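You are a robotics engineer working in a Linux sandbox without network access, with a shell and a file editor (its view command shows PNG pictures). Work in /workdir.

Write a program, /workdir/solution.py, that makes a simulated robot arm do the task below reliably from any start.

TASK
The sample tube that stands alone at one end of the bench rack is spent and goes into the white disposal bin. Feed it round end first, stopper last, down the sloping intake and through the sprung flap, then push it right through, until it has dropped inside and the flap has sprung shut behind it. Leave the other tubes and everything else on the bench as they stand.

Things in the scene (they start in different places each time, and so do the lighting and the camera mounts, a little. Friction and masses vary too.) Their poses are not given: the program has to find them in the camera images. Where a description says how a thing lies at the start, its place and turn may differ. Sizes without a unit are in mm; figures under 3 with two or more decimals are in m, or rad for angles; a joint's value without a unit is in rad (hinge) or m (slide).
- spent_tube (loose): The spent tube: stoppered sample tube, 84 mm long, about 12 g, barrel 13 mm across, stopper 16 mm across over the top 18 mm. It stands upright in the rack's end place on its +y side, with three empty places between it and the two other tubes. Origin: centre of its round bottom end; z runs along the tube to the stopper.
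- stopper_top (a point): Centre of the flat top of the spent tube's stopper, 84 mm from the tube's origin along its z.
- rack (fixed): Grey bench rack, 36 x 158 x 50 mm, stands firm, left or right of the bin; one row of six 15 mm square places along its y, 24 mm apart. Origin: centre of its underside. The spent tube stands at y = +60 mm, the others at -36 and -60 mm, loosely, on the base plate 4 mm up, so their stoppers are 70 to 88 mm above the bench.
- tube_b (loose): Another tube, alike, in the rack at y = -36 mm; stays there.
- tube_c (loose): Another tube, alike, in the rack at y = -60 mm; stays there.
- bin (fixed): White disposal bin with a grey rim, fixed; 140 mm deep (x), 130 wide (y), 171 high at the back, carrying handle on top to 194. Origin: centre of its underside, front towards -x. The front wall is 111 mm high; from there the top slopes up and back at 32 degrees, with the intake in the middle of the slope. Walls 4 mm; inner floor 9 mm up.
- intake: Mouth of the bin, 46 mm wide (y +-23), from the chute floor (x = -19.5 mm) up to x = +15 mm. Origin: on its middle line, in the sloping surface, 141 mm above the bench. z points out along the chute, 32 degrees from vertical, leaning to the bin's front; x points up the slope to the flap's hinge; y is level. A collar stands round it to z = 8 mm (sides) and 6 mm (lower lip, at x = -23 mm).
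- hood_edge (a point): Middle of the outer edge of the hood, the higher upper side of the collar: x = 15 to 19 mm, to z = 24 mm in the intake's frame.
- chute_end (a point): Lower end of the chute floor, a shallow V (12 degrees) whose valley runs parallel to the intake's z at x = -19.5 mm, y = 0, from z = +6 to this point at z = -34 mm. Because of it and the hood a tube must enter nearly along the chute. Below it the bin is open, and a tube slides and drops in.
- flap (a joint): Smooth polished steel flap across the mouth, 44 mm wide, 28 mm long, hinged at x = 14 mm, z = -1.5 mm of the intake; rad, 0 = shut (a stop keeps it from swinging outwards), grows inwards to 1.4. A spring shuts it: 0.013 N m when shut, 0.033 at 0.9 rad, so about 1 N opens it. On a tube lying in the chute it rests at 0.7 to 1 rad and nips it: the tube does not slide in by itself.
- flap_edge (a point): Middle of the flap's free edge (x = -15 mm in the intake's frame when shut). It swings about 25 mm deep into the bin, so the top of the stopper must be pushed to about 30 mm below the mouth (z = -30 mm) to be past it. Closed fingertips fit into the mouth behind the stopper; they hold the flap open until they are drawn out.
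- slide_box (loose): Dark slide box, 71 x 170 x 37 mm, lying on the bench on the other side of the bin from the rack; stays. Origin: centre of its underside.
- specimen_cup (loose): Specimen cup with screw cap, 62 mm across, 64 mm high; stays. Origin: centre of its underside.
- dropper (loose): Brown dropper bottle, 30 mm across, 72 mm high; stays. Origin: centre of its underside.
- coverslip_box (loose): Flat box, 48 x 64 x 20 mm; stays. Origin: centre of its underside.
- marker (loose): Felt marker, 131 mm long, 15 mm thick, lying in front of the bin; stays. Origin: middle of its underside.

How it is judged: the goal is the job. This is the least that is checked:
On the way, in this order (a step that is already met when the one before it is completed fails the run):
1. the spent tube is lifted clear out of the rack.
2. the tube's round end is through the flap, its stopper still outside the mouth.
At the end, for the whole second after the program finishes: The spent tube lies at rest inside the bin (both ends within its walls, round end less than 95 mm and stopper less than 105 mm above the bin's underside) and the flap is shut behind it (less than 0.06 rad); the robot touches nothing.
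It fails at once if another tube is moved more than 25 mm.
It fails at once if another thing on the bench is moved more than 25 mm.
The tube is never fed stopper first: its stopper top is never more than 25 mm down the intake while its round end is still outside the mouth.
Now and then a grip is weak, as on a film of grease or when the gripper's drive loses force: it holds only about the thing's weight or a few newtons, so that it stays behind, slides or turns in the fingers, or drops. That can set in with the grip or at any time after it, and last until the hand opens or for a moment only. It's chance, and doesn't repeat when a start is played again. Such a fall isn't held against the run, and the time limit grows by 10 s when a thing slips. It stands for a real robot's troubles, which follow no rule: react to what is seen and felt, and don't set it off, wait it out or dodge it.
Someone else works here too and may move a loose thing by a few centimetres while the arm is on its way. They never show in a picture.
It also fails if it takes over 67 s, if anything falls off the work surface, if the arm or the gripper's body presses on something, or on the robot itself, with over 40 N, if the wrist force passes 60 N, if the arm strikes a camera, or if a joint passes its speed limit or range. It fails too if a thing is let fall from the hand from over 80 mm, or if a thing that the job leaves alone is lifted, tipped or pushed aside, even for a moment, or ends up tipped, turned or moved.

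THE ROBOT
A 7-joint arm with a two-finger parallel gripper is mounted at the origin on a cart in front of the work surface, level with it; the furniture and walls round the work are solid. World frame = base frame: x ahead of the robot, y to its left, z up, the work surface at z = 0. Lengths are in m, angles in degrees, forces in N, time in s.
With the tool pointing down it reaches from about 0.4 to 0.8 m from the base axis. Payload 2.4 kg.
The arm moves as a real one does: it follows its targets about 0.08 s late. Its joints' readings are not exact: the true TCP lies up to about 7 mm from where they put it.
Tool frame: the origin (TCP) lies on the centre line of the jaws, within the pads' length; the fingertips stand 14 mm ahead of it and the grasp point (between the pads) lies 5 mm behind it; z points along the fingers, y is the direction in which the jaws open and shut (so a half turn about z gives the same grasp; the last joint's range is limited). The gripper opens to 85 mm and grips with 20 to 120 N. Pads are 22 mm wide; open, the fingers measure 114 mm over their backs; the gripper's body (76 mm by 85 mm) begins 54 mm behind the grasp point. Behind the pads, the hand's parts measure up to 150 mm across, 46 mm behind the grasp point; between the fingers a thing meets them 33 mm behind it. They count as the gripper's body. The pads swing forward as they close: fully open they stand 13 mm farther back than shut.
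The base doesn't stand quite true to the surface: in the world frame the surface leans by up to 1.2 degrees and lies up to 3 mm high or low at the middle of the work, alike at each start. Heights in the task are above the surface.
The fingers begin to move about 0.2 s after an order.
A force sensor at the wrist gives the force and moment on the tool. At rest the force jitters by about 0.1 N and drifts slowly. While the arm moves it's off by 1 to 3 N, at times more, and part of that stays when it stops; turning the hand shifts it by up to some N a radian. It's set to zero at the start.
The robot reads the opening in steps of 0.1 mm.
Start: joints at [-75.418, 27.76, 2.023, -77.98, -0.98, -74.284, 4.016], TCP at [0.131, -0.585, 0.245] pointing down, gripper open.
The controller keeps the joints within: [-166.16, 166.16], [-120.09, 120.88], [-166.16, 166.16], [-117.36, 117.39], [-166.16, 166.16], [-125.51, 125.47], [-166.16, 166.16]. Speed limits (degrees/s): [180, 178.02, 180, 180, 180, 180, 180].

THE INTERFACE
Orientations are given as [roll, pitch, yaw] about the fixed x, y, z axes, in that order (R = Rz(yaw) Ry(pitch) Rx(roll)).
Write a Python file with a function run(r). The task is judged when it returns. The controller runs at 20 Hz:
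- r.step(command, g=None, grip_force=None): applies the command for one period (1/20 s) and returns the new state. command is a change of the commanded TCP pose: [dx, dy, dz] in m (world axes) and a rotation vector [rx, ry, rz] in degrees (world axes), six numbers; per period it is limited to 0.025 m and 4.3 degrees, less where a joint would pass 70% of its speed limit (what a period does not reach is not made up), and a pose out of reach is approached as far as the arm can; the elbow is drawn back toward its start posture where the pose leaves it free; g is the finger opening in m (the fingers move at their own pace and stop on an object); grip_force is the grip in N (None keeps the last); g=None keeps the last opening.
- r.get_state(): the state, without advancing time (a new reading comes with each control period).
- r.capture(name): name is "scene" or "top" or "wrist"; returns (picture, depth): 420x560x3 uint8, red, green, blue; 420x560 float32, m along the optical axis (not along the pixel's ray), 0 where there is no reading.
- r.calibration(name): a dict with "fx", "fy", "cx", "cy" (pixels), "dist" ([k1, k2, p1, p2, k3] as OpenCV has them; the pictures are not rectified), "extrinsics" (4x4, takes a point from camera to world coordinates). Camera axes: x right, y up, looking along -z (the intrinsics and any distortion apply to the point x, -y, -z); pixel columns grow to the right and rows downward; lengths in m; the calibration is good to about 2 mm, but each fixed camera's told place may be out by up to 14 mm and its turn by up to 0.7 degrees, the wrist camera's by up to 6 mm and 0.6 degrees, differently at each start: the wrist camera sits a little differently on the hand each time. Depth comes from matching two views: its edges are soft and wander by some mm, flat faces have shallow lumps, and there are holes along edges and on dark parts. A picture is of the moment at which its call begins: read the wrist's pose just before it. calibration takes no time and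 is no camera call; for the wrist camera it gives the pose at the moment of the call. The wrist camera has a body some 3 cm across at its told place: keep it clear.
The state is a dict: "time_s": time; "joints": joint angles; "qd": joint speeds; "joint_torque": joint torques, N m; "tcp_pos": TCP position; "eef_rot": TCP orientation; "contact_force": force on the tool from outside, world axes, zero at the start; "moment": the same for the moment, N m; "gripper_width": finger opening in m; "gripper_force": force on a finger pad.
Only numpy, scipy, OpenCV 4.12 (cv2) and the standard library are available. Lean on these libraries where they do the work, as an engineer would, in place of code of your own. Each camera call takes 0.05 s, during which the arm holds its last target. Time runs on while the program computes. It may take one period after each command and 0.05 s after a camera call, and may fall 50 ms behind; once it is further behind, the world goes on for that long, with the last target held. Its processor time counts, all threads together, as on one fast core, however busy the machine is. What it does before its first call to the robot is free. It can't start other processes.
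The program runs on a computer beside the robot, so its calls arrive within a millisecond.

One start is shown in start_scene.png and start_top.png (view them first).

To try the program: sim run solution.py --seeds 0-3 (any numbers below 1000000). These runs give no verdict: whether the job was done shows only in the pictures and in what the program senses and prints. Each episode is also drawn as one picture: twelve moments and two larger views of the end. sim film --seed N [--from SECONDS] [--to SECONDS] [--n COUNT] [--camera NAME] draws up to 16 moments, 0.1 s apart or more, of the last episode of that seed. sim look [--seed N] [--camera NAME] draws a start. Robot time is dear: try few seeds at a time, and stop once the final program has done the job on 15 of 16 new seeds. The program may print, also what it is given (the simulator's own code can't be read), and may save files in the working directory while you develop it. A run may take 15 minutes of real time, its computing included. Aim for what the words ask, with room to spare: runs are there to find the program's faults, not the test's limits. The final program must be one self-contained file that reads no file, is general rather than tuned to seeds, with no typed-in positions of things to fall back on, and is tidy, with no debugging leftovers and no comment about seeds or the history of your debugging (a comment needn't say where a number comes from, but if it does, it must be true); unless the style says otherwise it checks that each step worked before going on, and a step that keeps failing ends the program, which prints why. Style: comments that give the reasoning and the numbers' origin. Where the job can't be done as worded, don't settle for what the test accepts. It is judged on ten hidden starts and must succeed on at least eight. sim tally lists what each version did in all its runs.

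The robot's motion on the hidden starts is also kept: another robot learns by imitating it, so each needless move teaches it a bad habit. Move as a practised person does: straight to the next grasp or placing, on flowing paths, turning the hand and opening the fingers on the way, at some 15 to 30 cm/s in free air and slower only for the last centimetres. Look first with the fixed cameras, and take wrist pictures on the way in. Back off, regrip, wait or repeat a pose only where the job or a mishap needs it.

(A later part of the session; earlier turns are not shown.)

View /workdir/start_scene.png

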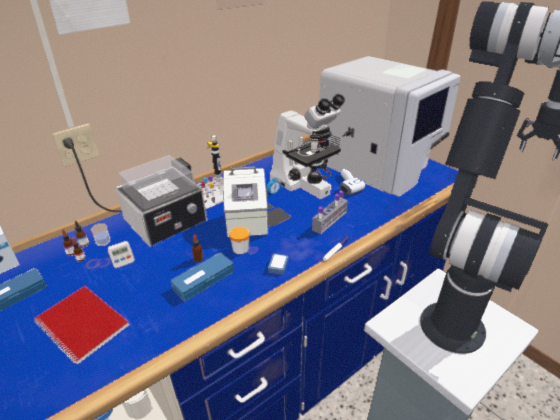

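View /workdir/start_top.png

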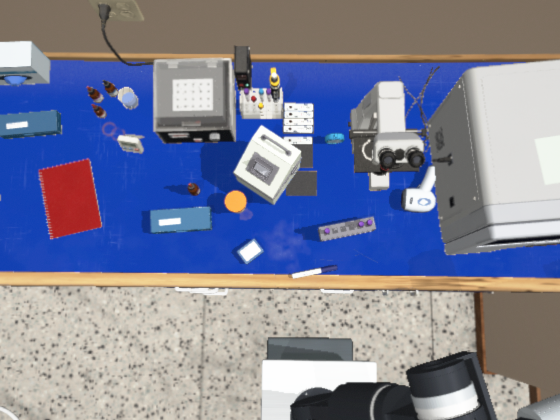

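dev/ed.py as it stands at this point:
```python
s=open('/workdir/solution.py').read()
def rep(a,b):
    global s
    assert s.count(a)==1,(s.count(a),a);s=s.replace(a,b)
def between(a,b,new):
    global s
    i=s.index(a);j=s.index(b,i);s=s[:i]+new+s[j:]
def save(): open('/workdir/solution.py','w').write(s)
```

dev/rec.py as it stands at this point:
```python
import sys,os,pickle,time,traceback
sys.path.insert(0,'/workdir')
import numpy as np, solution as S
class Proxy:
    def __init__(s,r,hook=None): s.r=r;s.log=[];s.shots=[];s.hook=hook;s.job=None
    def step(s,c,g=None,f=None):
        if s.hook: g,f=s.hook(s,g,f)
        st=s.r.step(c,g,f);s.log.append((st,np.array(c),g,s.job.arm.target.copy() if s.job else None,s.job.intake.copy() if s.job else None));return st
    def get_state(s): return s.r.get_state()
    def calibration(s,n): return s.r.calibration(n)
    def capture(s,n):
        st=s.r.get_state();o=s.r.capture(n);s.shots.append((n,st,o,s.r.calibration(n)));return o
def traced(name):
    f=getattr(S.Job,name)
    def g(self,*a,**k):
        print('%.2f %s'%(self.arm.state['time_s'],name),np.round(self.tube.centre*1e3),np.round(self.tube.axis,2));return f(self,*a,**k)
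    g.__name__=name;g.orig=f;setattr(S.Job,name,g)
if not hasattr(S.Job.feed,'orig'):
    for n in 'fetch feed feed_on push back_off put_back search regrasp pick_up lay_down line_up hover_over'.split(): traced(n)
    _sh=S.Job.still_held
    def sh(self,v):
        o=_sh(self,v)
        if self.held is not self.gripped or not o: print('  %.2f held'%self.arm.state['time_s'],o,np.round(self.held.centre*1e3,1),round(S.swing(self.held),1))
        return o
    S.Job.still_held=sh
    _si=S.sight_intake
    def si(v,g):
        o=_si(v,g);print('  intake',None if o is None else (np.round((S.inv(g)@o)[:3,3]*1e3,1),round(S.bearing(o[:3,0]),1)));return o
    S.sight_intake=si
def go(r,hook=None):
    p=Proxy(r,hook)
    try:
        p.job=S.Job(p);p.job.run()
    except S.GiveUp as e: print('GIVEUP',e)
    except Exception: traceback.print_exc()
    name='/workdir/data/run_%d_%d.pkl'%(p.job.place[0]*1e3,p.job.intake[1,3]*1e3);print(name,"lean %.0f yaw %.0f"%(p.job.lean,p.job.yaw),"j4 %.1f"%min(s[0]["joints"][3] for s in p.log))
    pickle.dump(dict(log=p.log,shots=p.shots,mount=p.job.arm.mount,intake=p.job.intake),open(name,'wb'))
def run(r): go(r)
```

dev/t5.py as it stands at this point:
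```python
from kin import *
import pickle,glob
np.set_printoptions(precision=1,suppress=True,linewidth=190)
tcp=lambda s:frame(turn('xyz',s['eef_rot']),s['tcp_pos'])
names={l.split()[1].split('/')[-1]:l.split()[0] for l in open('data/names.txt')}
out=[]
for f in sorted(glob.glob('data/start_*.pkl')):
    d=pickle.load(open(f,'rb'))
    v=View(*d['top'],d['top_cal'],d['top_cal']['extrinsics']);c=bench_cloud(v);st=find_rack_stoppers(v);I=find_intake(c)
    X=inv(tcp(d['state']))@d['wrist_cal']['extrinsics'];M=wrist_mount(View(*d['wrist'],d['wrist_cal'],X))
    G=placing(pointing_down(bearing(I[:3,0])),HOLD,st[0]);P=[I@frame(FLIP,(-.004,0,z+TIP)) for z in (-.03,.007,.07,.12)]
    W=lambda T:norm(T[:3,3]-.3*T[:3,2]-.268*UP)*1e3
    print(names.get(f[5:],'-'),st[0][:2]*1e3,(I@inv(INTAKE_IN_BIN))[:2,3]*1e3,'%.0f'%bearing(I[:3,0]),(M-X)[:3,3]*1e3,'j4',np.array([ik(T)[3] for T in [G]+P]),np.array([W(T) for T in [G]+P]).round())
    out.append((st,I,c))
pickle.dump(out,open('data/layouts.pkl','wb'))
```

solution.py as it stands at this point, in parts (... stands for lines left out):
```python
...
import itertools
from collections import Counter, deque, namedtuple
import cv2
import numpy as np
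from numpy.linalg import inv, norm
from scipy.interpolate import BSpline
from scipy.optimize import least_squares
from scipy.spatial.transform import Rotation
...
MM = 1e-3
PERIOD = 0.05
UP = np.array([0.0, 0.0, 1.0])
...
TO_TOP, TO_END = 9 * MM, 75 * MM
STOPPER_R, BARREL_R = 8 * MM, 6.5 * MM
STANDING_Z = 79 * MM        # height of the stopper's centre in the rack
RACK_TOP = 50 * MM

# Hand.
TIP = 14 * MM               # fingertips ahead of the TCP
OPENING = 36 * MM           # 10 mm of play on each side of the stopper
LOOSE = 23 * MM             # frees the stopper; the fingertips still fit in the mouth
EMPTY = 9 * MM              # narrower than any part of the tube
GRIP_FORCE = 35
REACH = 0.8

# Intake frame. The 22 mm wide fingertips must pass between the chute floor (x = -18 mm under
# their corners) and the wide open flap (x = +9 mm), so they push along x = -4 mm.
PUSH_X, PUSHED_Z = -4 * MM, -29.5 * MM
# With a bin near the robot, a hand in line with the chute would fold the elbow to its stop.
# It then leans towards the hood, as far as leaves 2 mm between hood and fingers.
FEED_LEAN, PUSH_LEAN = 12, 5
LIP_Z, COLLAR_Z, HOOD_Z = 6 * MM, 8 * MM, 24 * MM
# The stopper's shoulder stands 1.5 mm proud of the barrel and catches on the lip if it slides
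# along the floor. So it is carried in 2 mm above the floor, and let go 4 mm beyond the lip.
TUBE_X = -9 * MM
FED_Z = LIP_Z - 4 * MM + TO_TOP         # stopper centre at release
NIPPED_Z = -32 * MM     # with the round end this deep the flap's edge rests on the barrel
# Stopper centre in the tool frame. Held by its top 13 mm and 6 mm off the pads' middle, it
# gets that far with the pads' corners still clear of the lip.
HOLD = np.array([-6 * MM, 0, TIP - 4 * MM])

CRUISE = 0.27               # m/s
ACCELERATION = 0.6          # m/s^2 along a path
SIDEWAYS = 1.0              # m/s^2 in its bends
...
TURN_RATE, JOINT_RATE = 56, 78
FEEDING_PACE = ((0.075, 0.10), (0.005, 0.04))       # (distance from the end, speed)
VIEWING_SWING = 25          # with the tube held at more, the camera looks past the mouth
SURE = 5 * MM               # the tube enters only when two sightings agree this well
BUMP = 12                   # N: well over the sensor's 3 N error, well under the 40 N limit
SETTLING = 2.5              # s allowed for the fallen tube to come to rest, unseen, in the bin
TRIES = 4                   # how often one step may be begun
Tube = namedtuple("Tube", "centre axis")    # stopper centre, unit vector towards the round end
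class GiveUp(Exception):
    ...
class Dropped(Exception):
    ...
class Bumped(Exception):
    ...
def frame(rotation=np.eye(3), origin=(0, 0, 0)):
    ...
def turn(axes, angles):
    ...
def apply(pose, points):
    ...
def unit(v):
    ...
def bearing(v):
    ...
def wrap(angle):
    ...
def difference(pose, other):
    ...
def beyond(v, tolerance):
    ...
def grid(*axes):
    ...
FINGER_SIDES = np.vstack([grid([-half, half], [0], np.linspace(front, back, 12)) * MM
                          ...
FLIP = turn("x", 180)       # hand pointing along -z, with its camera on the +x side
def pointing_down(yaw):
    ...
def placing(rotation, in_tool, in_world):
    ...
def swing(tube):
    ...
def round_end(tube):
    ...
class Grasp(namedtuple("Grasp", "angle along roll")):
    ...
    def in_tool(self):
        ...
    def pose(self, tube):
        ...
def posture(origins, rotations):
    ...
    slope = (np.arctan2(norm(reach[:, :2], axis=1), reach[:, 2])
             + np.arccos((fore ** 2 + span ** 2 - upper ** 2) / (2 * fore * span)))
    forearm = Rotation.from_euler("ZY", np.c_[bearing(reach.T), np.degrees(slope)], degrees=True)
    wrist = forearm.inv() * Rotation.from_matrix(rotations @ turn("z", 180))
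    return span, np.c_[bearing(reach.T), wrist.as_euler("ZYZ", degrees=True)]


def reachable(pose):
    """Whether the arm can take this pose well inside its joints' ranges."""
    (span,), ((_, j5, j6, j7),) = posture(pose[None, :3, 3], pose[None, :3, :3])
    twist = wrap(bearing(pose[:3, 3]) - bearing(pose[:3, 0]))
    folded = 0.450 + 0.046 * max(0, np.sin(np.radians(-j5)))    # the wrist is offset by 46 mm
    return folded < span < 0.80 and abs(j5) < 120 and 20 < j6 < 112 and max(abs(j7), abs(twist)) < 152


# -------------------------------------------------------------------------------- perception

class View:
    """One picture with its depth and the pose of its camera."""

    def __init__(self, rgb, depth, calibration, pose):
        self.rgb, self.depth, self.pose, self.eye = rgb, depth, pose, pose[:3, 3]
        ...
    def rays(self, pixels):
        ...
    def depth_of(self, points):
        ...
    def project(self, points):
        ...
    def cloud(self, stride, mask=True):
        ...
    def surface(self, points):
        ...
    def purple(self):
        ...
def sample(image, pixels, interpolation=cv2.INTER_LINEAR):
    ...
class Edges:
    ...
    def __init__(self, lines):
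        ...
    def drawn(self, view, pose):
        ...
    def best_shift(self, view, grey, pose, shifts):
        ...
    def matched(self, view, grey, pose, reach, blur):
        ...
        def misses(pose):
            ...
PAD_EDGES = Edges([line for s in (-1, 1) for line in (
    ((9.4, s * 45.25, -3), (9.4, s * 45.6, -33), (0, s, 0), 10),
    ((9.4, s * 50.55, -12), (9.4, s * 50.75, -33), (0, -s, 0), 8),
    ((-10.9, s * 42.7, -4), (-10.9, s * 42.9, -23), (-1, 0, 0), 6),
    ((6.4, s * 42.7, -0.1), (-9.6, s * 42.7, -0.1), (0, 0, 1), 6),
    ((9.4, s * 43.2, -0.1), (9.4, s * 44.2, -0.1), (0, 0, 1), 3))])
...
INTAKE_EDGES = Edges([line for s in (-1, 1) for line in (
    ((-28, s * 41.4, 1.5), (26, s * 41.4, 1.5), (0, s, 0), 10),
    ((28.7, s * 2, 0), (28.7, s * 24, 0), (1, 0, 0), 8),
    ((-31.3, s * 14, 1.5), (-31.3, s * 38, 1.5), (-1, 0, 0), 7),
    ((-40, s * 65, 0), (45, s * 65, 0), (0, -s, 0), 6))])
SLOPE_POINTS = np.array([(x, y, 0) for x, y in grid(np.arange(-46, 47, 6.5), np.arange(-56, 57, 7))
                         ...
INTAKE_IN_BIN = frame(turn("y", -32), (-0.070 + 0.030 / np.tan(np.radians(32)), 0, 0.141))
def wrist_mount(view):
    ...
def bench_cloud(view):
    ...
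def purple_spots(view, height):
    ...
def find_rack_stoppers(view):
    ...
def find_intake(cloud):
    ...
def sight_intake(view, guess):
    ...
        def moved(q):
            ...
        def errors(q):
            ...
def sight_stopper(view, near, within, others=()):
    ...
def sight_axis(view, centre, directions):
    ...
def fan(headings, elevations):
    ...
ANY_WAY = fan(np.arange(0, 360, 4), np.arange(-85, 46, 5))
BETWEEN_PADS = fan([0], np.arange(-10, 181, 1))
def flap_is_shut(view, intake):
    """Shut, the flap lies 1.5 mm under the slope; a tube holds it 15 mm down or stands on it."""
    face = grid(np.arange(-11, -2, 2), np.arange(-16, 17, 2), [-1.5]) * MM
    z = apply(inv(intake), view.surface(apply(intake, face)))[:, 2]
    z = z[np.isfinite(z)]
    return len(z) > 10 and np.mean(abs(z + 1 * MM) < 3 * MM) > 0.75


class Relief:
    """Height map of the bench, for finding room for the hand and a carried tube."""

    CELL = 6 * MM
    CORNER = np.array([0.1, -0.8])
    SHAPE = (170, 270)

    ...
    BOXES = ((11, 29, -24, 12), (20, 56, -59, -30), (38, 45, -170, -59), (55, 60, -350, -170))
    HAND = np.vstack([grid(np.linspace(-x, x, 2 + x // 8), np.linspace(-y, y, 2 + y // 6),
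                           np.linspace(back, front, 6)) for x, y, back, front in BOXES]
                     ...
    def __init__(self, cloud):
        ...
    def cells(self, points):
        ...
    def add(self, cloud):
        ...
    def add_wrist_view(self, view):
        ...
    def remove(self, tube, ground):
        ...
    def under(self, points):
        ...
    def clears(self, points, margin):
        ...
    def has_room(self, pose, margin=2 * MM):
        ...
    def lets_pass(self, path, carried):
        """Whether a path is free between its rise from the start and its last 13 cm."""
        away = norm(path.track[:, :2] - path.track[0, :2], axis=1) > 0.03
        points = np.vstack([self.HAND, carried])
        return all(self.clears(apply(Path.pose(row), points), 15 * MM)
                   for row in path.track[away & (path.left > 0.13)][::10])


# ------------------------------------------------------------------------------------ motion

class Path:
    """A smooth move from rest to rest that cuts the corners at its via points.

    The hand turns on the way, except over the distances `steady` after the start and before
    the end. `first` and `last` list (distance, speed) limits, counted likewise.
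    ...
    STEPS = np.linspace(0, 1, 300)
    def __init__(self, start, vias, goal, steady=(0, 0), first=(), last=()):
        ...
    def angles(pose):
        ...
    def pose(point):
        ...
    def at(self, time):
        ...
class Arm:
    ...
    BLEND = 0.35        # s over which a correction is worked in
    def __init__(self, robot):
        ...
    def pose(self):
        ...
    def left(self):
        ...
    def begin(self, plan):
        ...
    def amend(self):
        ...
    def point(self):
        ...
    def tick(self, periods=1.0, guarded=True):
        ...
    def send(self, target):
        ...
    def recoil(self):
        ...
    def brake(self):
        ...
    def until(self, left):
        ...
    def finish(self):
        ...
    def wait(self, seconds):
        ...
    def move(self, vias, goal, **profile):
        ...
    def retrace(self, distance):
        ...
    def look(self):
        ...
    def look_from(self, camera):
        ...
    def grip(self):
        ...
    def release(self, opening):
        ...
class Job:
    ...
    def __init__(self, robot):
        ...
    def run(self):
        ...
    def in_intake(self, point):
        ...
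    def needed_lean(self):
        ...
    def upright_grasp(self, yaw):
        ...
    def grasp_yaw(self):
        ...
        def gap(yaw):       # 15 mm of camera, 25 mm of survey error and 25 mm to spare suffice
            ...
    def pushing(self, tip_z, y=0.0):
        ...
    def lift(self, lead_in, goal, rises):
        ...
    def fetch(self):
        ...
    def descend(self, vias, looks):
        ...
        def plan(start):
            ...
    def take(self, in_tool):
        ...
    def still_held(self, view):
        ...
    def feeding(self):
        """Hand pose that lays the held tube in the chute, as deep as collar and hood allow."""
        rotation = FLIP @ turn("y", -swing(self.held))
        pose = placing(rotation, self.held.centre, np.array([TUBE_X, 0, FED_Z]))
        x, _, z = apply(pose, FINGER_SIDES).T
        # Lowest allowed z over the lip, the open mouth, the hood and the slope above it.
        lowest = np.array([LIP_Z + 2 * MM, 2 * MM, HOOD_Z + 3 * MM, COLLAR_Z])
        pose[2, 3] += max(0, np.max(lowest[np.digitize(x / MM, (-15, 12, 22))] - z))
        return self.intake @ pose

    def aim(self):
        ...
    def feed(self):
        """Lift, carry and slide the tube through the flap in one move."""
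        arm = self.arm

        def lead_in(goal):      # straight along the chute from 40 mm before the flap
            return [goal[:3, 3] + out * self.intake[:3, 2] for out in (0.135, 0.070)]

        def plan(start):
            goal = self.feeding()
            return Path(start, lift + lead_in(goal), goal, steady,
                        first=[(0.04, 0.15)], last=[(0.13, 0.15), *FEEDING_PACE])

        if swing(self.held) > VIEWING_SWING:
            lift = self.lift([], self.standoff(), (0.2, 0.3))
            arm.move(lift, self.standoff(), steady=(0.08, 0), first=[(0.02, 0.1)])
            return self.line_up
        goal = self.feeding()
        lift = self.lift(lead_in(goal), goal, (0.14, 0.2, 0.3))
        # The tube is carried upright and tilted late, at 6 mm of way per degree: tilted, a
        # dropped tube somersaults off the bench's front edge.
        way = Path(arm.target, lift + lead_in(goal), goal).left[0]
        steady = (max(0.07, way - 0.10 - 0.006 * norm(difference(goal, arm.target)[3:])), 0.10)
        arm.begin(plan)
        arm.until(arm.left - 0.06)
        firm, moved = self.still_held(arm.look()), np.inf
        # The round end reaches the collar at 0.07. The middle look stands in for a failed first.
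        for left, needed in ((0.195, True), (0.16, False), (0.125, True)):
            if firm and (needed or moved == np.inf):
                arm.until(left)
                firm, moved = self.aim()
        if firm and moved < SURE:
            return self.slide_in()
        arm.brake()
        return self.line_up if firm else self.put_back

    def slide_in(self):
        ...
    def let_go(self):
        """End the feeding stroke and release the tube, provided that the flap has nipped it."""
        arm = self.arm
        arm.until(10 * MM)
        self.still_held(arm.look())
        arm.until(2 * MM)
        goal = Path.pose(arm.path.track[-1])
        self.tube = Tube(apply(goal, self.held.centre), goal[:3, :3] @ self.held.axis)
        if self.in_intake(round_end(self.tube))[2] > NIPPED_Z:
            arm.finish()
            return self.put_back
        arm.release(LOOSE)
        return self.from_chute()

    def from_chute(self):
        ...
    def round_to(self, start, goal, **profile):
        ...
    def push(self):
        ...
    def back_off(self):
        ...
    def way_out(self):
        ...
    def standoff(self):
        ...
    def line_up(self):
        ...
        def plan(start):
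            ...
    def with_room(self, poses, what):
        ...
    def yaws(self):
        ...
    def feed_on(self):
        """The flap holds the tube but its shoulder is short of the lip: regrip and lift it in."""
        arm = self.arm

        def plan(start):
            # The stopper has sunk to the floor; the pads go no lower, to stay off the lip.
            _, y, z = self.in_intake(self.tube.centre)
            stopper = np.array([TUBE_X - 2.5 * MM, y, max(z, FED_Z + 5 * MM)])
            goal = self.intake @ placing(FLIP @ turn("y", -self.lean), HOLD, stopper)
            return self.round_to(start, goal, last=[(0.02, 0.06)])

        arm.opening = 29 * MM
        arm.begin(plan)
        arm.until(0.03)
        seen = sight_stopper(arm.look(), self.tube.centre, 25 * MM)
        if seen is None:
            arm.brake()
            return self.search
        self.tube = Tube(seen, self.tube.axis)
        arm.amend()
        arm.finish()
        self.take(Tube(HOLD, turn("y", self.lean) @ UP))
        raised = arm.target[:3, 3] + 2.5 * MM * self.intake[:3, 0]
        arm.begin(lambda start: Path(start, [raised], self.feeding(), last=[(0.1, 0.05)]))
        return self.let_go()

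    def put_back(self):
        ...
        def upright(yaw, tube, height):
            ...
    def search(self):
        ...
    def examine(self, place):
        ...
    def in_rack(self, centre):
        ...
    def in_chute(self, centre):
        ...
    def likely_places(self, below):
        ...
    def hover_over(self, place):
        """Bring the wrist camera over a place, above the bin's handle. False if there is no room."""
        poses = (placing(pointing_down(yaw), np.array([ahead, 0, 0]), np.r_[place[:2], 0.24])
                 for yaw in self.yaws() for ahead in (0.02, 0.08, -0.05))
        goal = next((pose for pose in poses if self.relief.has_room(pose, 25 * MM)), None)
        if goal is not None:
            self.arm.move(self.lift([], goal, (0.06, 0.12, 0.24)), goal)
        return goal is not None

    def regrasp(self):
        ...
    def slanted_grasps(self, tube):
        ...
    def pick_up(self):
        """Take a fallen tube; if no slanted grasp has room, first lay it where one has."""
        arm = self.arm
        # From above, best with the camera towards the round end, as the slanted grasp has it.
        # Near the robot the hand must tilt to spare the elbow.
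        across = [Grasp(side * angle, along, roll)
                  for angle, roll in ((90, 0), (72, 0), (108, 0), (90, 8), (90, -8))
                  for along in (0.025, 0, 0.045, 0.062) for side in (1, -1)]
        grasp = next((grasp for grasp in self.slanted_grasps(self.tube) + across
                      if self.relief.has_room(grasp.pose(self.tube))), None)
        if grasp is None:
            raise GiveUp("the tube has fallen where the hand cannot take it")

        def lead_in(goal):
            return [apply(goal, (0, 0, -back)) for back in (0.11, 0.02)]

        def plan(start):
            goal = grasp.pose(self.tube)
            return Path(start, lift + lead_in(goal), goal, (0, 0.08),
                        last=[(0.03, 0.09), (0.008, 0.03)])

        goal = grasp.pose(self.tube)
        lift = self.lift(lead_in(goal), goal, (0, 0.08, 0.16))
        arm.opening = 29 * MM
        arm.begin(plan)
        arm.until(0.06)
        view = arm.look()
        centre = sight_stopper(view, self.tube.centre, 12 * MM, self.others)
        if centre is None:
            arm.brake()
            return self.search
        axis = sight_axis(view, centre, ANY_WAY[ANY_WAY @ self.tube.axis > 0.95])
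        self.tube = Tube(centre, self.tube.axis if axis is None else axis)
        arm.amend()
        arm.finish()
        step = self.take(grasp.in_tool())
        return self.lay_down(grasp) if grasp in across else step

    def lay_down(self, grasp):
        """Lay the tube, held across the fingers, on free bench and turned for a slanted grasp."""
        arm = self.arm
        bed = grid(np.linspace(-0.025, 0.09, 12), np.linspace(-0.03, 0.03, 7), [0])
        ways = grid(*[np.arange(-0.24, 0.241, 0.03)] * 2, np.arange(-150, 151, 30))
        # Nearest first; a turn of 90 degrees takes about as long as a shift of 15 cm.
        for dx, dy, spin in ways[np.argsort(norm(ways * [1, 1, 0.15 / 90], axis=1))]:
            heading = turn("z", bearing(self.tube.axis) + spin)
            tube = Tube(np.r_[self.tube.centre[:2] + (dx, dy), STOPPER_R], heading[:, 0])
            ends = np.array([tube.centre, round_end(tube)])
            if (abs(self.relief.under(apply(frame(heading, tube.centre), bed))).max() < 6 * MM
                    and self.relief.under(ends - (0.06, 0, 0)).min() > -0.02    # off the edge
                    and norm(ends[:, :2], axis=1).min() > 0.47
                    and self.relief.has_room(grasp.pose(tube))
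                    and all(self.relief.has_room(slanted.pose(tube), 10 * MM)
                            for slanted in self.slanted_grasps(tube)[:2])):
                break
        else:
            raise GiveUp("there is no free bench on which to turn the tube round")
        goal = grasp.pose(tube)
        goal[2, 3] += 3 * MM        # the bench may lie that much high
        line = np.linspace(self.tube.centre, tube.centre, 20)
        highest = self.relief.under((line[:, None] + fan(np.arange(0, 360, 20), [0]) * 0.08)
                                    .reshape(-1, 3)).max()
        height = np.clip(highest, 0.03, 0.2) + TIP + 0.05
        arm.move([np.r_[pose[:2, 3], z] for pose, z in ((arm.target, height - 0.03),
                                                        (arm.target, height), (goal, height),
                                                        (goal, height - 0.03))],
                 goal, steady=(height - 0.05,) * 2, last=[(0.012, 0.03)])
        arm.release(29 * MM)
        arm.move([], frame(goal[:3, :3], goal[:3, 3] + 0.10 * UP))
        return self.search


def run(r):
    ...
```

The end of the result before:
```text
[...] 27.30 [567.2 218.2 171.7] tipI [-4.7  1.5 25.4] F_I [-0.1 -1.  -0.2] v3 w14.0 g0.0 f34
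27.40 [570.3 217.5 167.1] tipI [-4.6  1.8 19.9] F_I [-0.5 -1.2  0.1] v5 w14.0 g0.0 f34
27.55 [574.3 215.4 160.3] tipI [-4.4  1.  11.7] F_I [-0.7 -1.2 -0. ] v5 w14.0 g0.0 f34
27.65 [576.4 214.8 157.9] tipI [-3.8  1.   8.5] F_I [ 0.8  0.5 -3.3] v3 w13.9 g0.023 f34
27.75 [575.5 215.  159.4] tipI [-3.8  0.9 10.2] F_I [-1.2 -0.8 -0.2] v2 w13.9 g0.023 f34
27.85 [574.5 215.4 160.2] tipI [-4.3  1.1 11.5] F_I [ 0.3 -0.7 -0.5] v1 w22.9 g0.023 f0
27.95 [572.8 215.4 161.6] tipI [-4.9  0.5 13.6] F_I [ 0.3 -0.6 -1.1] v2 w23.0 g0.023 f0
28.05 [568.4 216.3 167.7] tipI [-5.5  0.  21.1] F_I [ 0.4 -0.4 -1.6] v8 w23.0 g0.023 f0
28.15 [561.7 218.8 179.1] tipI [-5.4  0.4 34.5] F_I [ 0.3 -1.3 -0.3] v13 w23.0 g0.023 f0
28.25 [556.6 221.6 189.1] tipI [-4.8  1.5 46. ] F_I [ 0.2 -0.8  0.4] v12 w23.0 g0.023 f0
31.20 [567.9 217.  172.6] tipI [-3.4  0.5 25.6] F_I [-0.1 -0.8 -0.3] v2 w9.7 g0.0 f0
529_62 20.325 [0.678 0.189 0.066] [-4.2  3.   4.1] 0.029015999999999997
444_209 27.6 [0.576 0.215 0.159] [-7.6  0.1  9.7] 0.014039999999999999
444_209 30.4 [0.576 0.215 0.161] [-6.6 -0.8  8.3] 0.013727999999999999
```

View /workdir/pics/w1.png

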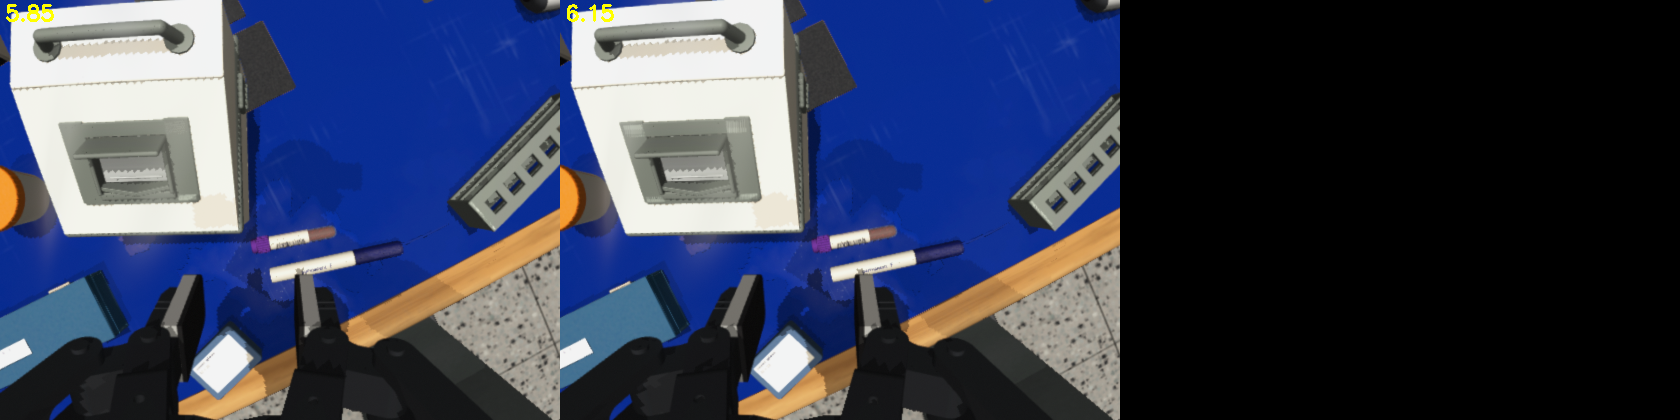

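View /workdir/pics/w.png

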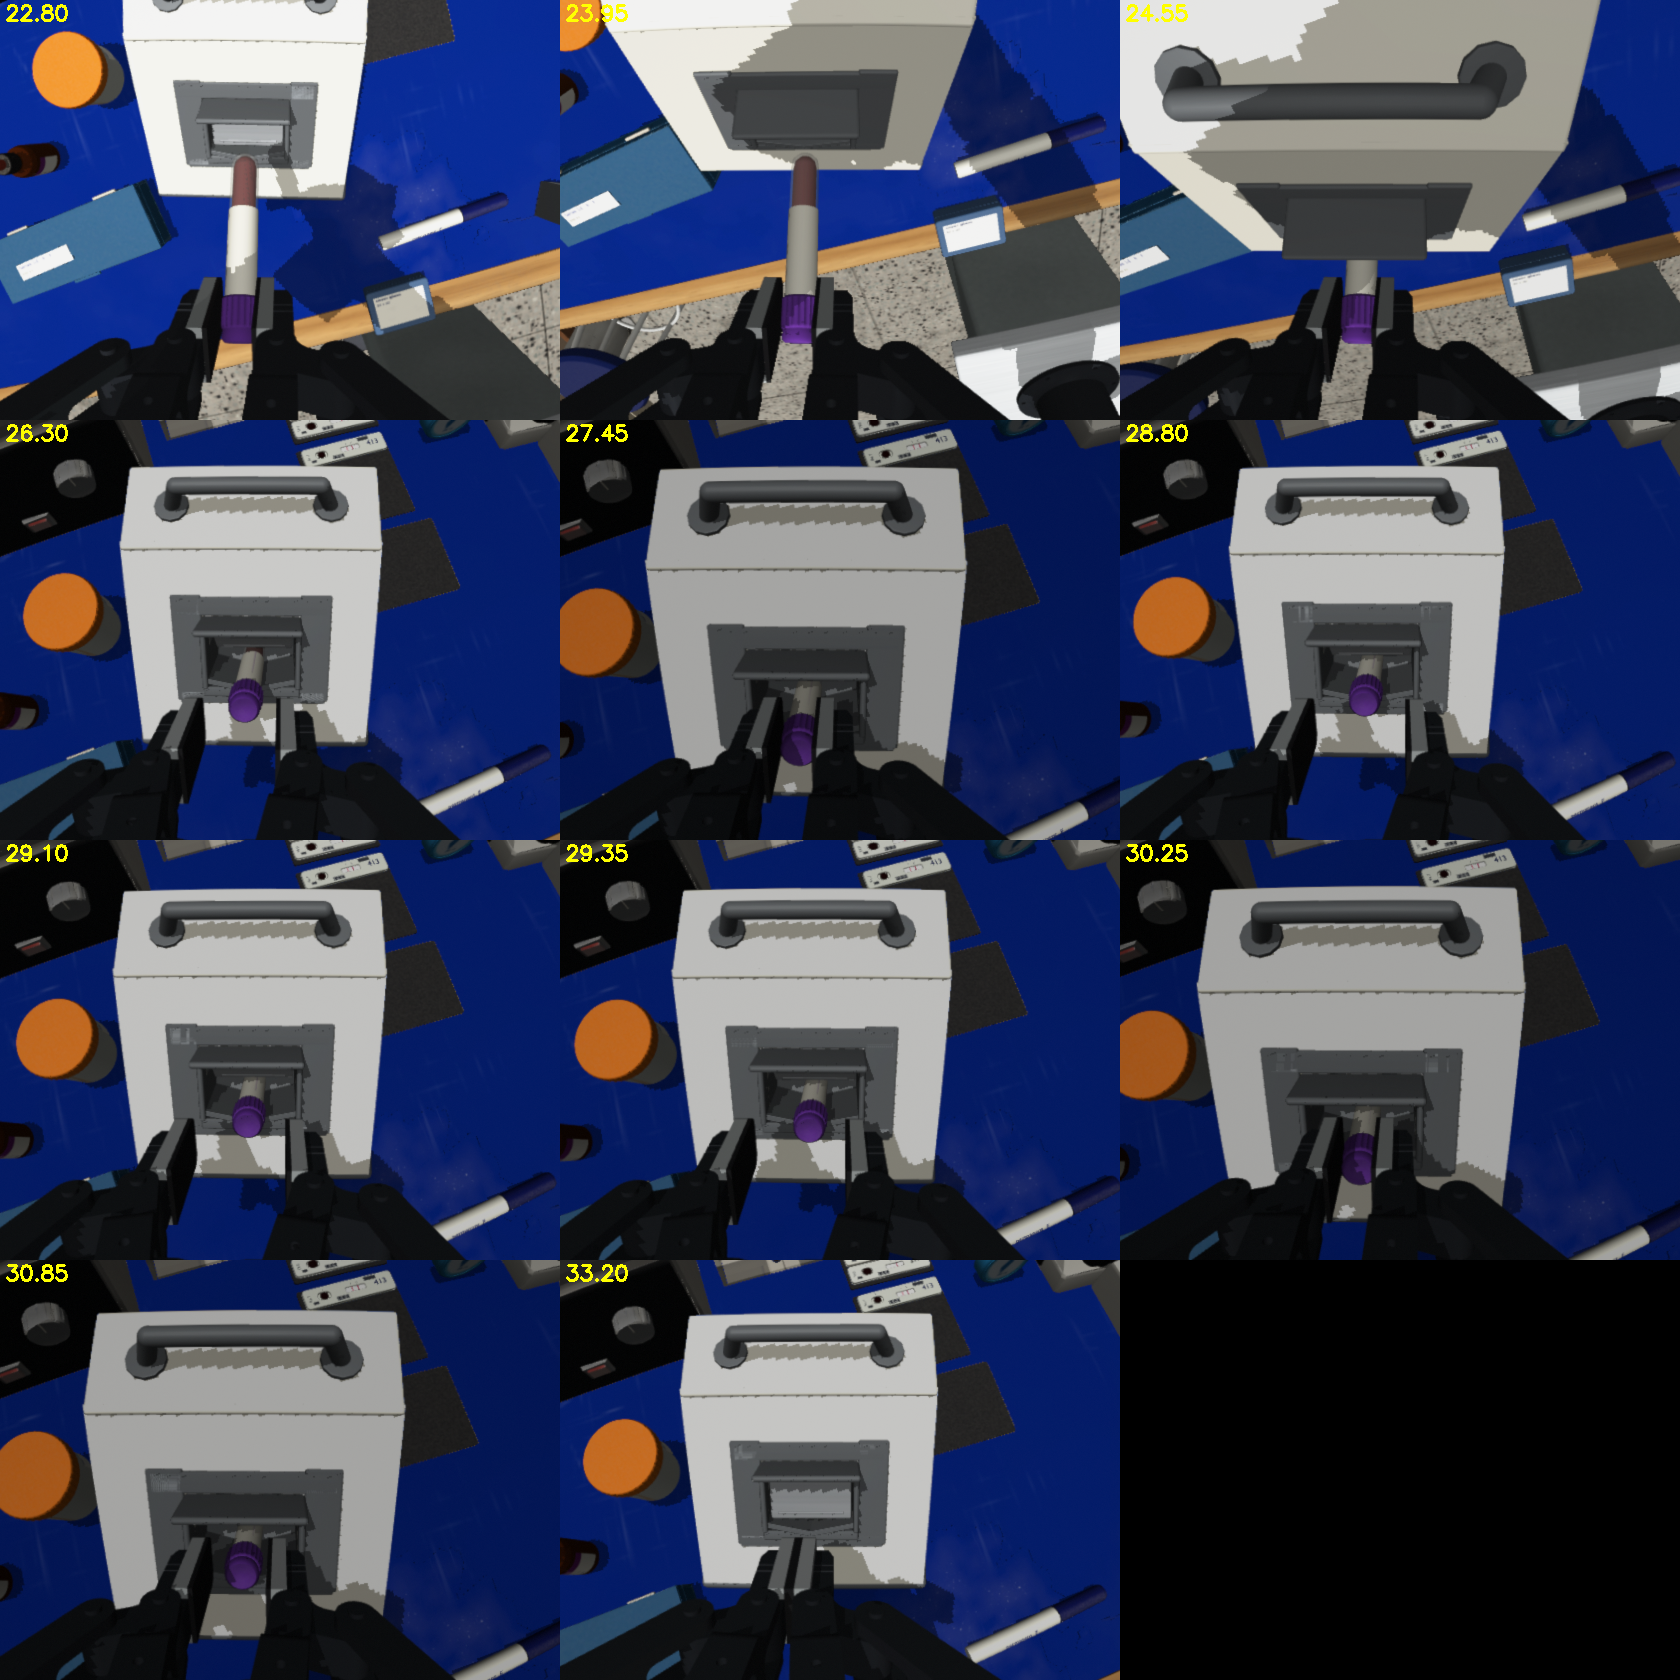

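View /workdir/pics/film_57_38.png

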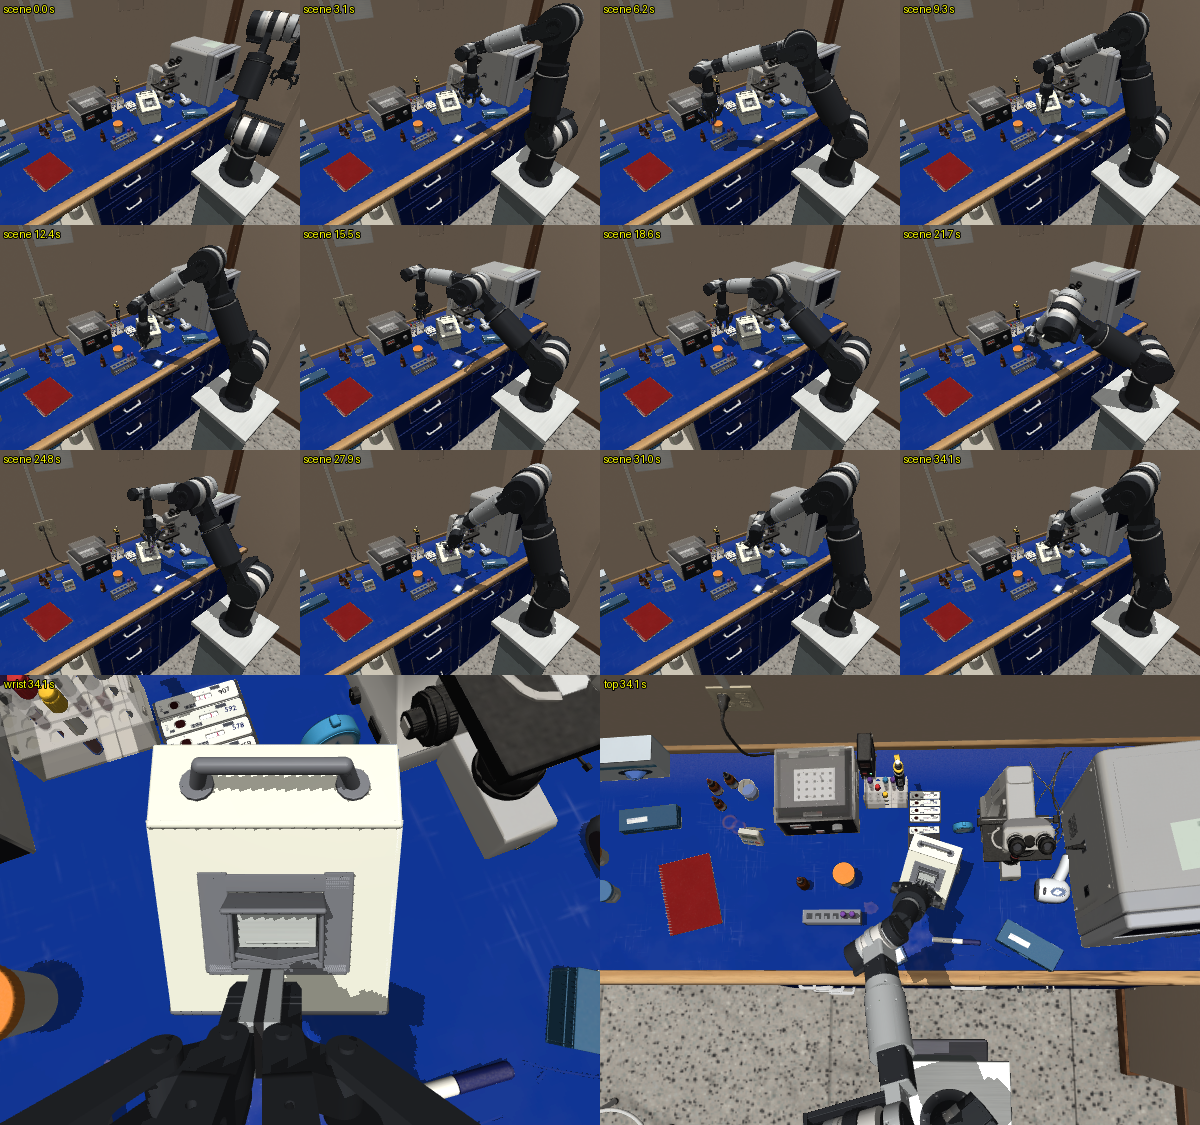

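```bash
cd /workdir; cat > dev/edit8.py <<'E'
from ed import *
rep("FEED_LEAN, PUSH_LEAN = 12, 5","FEED_LEAN, PUSH_LEAN = 10, 5")
rep("TUBE_X = -9 * MM","TUBE_X = -8.5 * MM")
rep("So it is carried in 2 mm above","So it is carried in 3 mm above")
rep("(-15, 12, 22)","(-15, 13.5, 22)")
between('class Relief:','# ------------------------------------------------------------------------------------ motion','''def box(half_x, half_y, back, front):
    """Points that fill a box of the tool frame, given in mm."""
    return grid(np.linspace(-half_x, half_x, 2 + half_x // 8),
                np.linspace(-half_y, half_y, 2 + half_y // 6), np.linspace(back, front, 6)) * MM


class Relief:
    """Height map of the bench, for finding room for the hand and a carried tube."""

    CELL = 6 * MM
    CORNER = np.array([0.1, -0.8])
    SHAPE = (170, 270)

    FINGERS = box(11, 29, -24, 12)      # opened to NARROW
    BODY = np.vstack([box(20, 56, -59, -30), box(38, 45, -170, -59), box(55, 60, -350, -170),
                      box(20, 23, -150, -110) + (0.084, 0.015, 0)])     # linkage to camera

    def __init__(self, cloud):
        self.height = np.full(self.SHAPE, -1.0)
        # The top camera's depth has lumps of up to 12 mm on the bare bench.
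        self.add(np.c_[cloud[:, :2], np.where(abs(cloud[:, 2]) < 12 * MM, 0, cloud[:, 2])])

    def cells(self, points):
        index = np.int32((points[:, :2] - self.CORNER) / self.CELL)
        return tuple(np.clip(index, 0, np.array(self.SHAPE) - 1).T)

    def add(self, cloud):
        """New points replace what was known, except tall things, which a view may only graze."""
        cells = self.cells(cloud)
        self.height[cells] = np.where(self.height[cells] > 0.1, self.height[cells], -1.0)
        np.maximum.at(self.height, cells, cloud[:, 2])
        self.grown = {}

    def add_wrist_view(self, view):
        # The fingers reach to 0.17 m from the camera, and depth is smeared round their outline.
        hand = cv2.dilate(np.uint8((view.depth > 0) & (view.depth < 0.185)), np.ones((19, 19)))
        self.add(view.cloud(3, hand == 0))

    def remove(self, tube, ground):
        """Take the spent tube off the map, down to what it rests on."""
        line = np.linspace(tube.centre - TO_TOP * tube.axis, round_end(tube), 30)
        mask = np.zeros(self.SHAPE, np.uint8)
        mask[self.cells(line)] = 1
        near = cv2.dilate(mask, cv2.getStructuringElement(cv2.MORPH_ELLIPSE, (5, 5))) > 0
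        near &= self.height < line[:, 2].max() + 12 * MM
        self.height[near] = np.minimum(self.height[near], ground)
        self.grown = {}

    def under(self, points, within):
        """The greatest height within some distance of each point."""
        size = 2 * round(within / self.CELL) + 1
        if size not in self.grown:
            self.grown[size] = cv2.dilate(self.height, np.ones((size, size)))
        return self.grown[size][self.cells(points)]

    def clears(self, points, margin):
        ground = self.under(points, margin)
        return np.all((ground < 6 * MM) | (points[:, 2] > ground + max(margin, 2 * MM)))

    def has_room(self, pose, margin=0.0):
        """Whether the hand can come to a pose along its fingers. The body gets 10 mm more."""
        stops = [pose @ frame(origin=(0, 0, -back)) for back in (0, 0.05, 0.1)]
        return (all(self.clears(apply(stop, self.FINGERS), margin)
                    and self.clears(apply(stop, self.BODY), margin + 10 * MM) for stop in stops)
                and reachable(pose, margin))

    def lets_pass(self, path, carried):
        """Whether a path is free between its rise from the start and its last 13 cm."""
        away = norm(path.track[:, :2] - path.track[0, :2], axis=1) > 0.03
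        points = np.vstack([self.FINGERS, self.BODY, carried])
        return all(self.clears(apply(Path.pose(row), points), 12 * MM)
                   for row in path.track[away & (path.left > 0.13)][::10])


''')
between('def reachable(pose):','# -------------------------------------------------------------------------------- perception','''def reachable(pose, spare=0.0):
    """Whether the arm can take this pose inside its joints' ranges, with some reach to spare."""
    (span,), ((_, j5, j6, j7),) = posture(pose[None, :3, 3], pose[None, :3, :3])
    twist = wrap(bearing(pose[:3, 3]) - bearing(pose[:3, 0]))
    # The elbow's stop is at a span of 0.444 m; the wrist's 46 mm offset adds to it when turned.
    folded = 0.450 + 0.046 * max(0, np.sin(np.radians(-j5)))
    return (folded + spare < span < 0.80 and abs(j5) < 120 and 20 < j6 < 112
            and max(abs(j7), abs(twist)) < 152)


''')
rep("self.relief.has_room(pose, 25 * MM)","self.relief.has_room(pose, 15 * MM)")
rep("LOOSE = 23","NARROW = 29 * MM            # for a fallen tube, among other things\nLOOSE = 23")
import ed
ed.s=ed.s.replace("arm.opening = 29 * MM","arm.opening = NARROW").replace("arm.release(29 * MM)","arm.release(NARROW)")
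between('    def lay_down(self, grasp):','def run(r):','''    def free_bed(self, grasp):
        """The nearest place and heading at which the held tube could lie for a slanted grasp."""
        bed = grid(np.linspace(-0.02, 0.08, 6), [0], [0])
        ways = grid(*[np.arange(-0.24, 0.241, 0.03)] * 2, np.arange(-150, 151, 30))
        # A turn of 90 degrees takes about as long as a shift of 15 cm.
        ways = ways[np.argsort(norm(ways * [1, 1, 0.15 / 90], axis=1))]
        for margin in (25 * MM, 8 * MM):
            for dx, dy, spin in ways:
                heading = turn("z", bearing(self.tube.axis) + spin)
                tube = Tube(np.r_[self.tube.centre[:2] + (dx, dy), STOPPER_R], heading[:, 0])
                points = apply(frame(heading, tube.centre), bed)
                if (abs(self.relief.under(points, 0.03)).max() < 6 * MM
                        and self.relief.under(points - (0.06, 0, 0), 6 * MM).min() > -0.02
                        and self.relief.has_room(self.slanted_grasps(tube)[0].pose(tube), margin)
                        and self.relief.has_room(grasp.pose(tube), margin)):
                    return tube
        raise GiveUp("there is no free bench on which to turn the tube round")

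    def lay_down(self, grasp):
        """Lay the tube, held across the fingers, on free bench, clear of its front edge."""
        arm, tube = self.arm, self.free_bed(grasp)
        goal = grasp.pose(tube)
        goal[2, 3] += 3 * MM        # the bench may lie that much high
        highest = self.relief.under(np.linspace(self.tube.centre, tube.centre, 20), 0.07).max()
        height = np.clip(highest, 0.02, 0.2) + TIP + 0.05
        vias = [np.r_[pose[:2, 3], height - less]
                for pose, less in ((arm.target, 0.03), (arm.target, 0), (goal, 0), (goal, 0.03))]
        arm.move(vias, goal, steady=(height - 0.05,) * 2, last=[(0.012, 0.03)])
        arm.release(NARROW)
        arm.move([], frame(origin=0.10 * UP) @ goal)
        return self.search


''')
between('''            # The stopper has sunk to the floor''','''            goal = self.intake @ placing''','''            # The pads go no lower or deeper than keeps them off the lip.
            stopper = np.maximum(self.in_intake(self.tube.centre), (-0.014, -1, FED_Z + 5 * MM))
''')
rep('''        raised = arm.target[:3, 3] + 2.5 * MM * self.intake[:3, 0]
        arm.begin(lambda start: Path(start, [raised], self.feeding(), last=[(0.1, 0.05)]))
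''','''        self.still_held(arm.look())
        goal = self.feeding()
        rise = (goal[:3, 3] - arm.target[:3, 3]) @ self.intake[:3, 0] * self.intake[:3, 0]
        arm.move([], frame(origin=rise) @ arm.target)
        arm.begin(lambda start: Path(start, [], goal, last=[(0.1, 0.05)]))
''')
save()
E
cd dev; python3 edit8.py; cd ..; cat > dev/t8.py <<'E'
import sys;sys.path.insert(0,'/workdir')
from solution import *
import pickle,time
# how often a fallen tube can be taken, offline, on the surveyed layouts
L=pickle.load(open('data/layouts.pkl','rb'));rng=np.random.default_rng(1);n=Counter();T=[]
for st,I,c in L:
    j=Job.__new__(Job);j.relief=Relief(c);j.relief.remove(Tube(st[0],-UP),RACK_TOP)
    for _ in range(5):
        p=st[0]+(I[:3,3]-st[0])*rng.uniform(0,.8)+rng.normal(0,.04,3);p[2]=.008;j.tube=t=Tube(p,turn('z',rng.uniform(0,360))[:,0])
        if abs(j.relief.under(np.linspace(p,round_end(t),8),.006)).max()>.006: continue
        across=[Grasp(s*a,al,ro) for a,ro in ((90,0),(72,0),(108,0),(90,8),(90,-8)) for al in (.025,0,.045,.062) for s in (1,-1)]
        g=next((g for g in j.slanted_grasps(t)+across if j.relief.has_room(g.pose(t))),None)
        if g is None: n['none']+=1
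        elif g in across:
            t0=time.time()
            try: b=j.free_bed(g);n['two']+=1;T.append((time.time()-t0,norm(b.centre-p),*b.centre[:2]))
            except GiveUp: n['nobed']+=1
        else: n['direct']+=1
print(n,np.percentile(T,[0,50,90,100],axis=0).round(2))
E
python3 dev/t8.py;  sim run dev/rec.py --seeds 40-47
```

```text
Counter({'nobed': 36, 'none': 21, 'two': 4, 'direct': 3}) [[0.49 0.12 0.48 0.2 ]
 [0.6  0.22 0.55 0.43]
 [0.65 0.3  0.66 0.53]
 [0.67 0.34 0.7  0.56]]
seed 40: ran (14.5 s, 0.05 s of it while the program computed)
  peaks (forces smoothed over 0.04 s; joint_speed as a share of its limit): {'wrist_N': 2.82, 'joint_speed': 0.36}
  printed:
    0.00 fetch [420. 520.  79.] [-0. -0. -1.]
    5.85 feed [435. 545.  77.] [-0. -0. -1.]
      intake (array([ 0.8, -4.8, -0.1]), np.float64(-34.8))
      intake (array([ 0.4, -0.1,  0.3]), np.float64(-34.6))
      intake (array([-0.2,  0.6, -0.2]), np.float64(-34.6))
    9.00 push [533. 252. 146.] [ 0.43 -0.31 -0.85]
      intake (array([-0.2, -0. , -0.4]), np.float64(-34.7))
    The tube has gone in and the flap is shut.
    /workdir/data/run_435_244.pkl lean 0 yaw -36 j4 -116.9
seed 41: ran (14.5 s)
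  peaks (forces smoothed over 0.04 s; joint_speed as a share of its limit): {'wrist_N': 2.48, 'joint_speed': 0.37}
  printed:
    0.00 fetch [456. 515.  79.] [-0. -0. -1.]
    5.80 feed [464. 512.  76.] [-0. -0. -1.]
      intake (array([ 0.9,  3.7, -3.6]), np.float64(-12.9))
      intake (array([ 0.8, -0.5, -0.1]), np.float64(-12.9))
      intake (array([1. , 0.1, 0. ]), np.float64(-13.0))
    9.00 push [577. 232. 144.] [ 0.5  -0.13 -0.86]
      intake (array([ 0.7,  0.3, -0.1]), np.float64(-13.1))
    The tube has gone in and the flap is shut.
    /workdir/data/run_463_228.pkl lean 0 yaw -16 j4 -116.6
seed 42: ran (15.6 s)
  peaks (forces smoothed over 0.04 s; joint_speed as a share of its limit): {'wrist_N': 2.77, 'joint_speed': 0.52}
  printed:
    0.00 fetch [ 445. -130.   79.] [-0. -0. -1.]
    3.60 feed [ 444. -117.   80.] [-0. -0. -1.]
      4.15 held False [-2.5  0.  48. ] -1.2
    The tube is not between the fingers any more.
    4.55 search [ 444. -117.   80.] [-0. -0. -1.]
    5.35 regrasp [ 445. -117.   79.] [-0. -0. -1.]
    6.90 feed [ 445. -117.   80.] [-0. -0. -1.]
      intake (array([-1.1,  7.1,  0.9]), np.float64(-16.5))
      intake (array([ 0.3, -1.3, -0.7]), np.float64(-16.5))
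      intake (array([ 0.3, -0.2,  0.3]), np.float64(-16.5))
    10.10 push [619. 118. 146.] [ 0.5  -0.16 -0.85]
      intake (array([ 0. , -0. ,  0.2]), np.float64(-16.6))
    The tube has gone in and the flap is shut.
    /workdir/data/run_445_114.pkl lean 2 yaw -11 j4 -112.2
seed 43: ran (12.4 s)
  peaks (forces smoothed over 0.04 s; joint_speed as a share of its limit): {'wrist_N': 2.76, 'joint_speed': 0.33}
  printed:
    0.00 fetch [499. -82.  79.] [-0. -0. -1.]
    3.85 feed [502. -86.  81.] [-0. -0. -1.]
      intake (array([ 4.5,  6.6, -1. ]), np.float64(-12.5))
      intake (array([-0.2, -1.4,  0.2]), np.float64(-12.8))
      intake (array([-0.2, -1.2, -0.3]), np.float64(-13.0))
    6.90 push [630. 109. 147.] [ 0.52 -0.13 -0.85]
      intake (array([-0.6,  0.2, -0.2]), np.float64(-12.9))
    The tube has gone in and the flap is shut.
    /workdir/data/run_501_106.pkl lean 0 yaw -43 j4 -112.7
seed 44: ran (12.1 s)
  peaks (forces smoothed over 0.04 s; joint_speed as a share of its limit): {'wrist_N': 2.73, 'joint_speed': 0.4}
  printed:
    0.00 fetch [ 479. -167.   79.] [-0. -0. -1.]
    3.55 feed [ 468. -169.   79.] [-0. -0. -1.]
      intake (array([-0.6,  7.5,  0.1]), np.float64(-9.1))
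      intake (array([-0.3, -0.8, -0.7]), np.float64(-8.7))
      intake (array([ 0.6, -2.2,  0.3]), np.float64(-9.0))
    6.60 push [558.  37. 146.] [ 0.51 -0.09 -0.85]
      intake (array([-0.3, -0.1,  0.3]), np.float64(-9.1))
    The tube has gone in and the flap is shut.
    /workdir/data/run_468_35.pkl lean 10 yaw -25 j4 -116.3
seed 45: ran (14.2 s)
  peaks (forces smoothed over 0.04 s; joint_speed as a share of its limit): {'wrist_N': 2.65, 'joint_speed': 0.44}
  printed:
    0.00 fetch [486. 370.  79.] [-0. -0. -1.]
    5.35 feed [468. 388.  79.] [-0. -0. -1.]
      intake (array([ 5.4,  1. , -0.6]), np.float64(-13.5))
      intake (array([ 0.2, -1.2, -0.4]), np.float64(-13.4))
      intake (array([ 0.4,  0.1, -0.5]), np.float64(-13.4))
    8.70 push [572.  70. 148.] [ 0.51 -0.13 -0.85]
      intake (array([ 0.1,  0.1, -0.6]), np.float64(-13.4))
    The tube has gone in and the flap is shut.
    /workdir/data/run_468_67.pkl lean 10 yaw -12 j4 -111.7
seed 46: ran (12.2 s)
  peaks (forces smoothed over 0.04 s; joint_speed as a share of its limit): {'wrist_N': 2.79, 'joint_speed': 0.5}
  printed:
    0.00 fetch [ 452. -125.   79.] [-0. -0. -1.]
    3.60 feed [ 449. -115.   81.] [-0. -0. -1.]
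      intake (array([0. , 4.2, 2.4]), np.float64(-18.9))
      intake (array([ 0.2, -1. , -0.9]), np.float64(-18.6))
      intake (array([ 0. , -0.5, -0.1]), np.float64(-18.7))
    6.70 push [612.  76. 147.] [ 0.5  -0.17 -0.85]
      intake (array([-0.2, -0.3, -0.2]), np.float64(-18.7))
    The tube has gone in and the flap is shut.
    /workdir/data/run_449_71.pkl lean 2 yaw -18 j4 -112.4
seed 47: ran (12.7 s)
  peaks (forces smoothed over 0.04 s; joint_speed as a share of its limit): {'wrist_N': 2.39, 'joint_speed': 0.53}
  printed:
    0.00 fetch [ 483. -117.   79.] [-0. -0. -1.]
    3.65 feed [ 471. -126.   81.] [-0. -0. -1.]
      intake (array([-0.5,  1.3, -0.6]), np.float64(-33.8))
      intake (array([-0.4, -0.8, -0.2]), np.float64(-33.3))
      intake (array([ 0.8, -1.1,  0.2]), np.float64(-33.6))
    7.20 push [631. 161. 145.] [ 0.43 -0.31 -0.85]
      intake (array([-0.3,  0.4,  0.2]), np.float64(-33.7))
    The tube has gone in and the flap is shut.
    /workdir/data/run_470_154.pkl lean 0 yaw -36 j4 -110.7
seed 40 drawn, picture: /workdir/pics/film_65_40.png
seed 41 drawn, picture: /workdir/pics/film_65_41.png
seed 42 drawn, picture: /workdir/pics/film_65_42.png
seed 43 drawn, picture: /workdir/pics/film_65_43.png
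seed 44 drawn, picture: /workdir/pics/film_65_44.png
seed 45 drawn, picture: /workdir/pics/film_65_45.png
seed 46 drawn, picture: /workdir/pics/film_65_46.png
seed 47 drawn, picture: /workdir/pics/film_65_47.png
8 run
```

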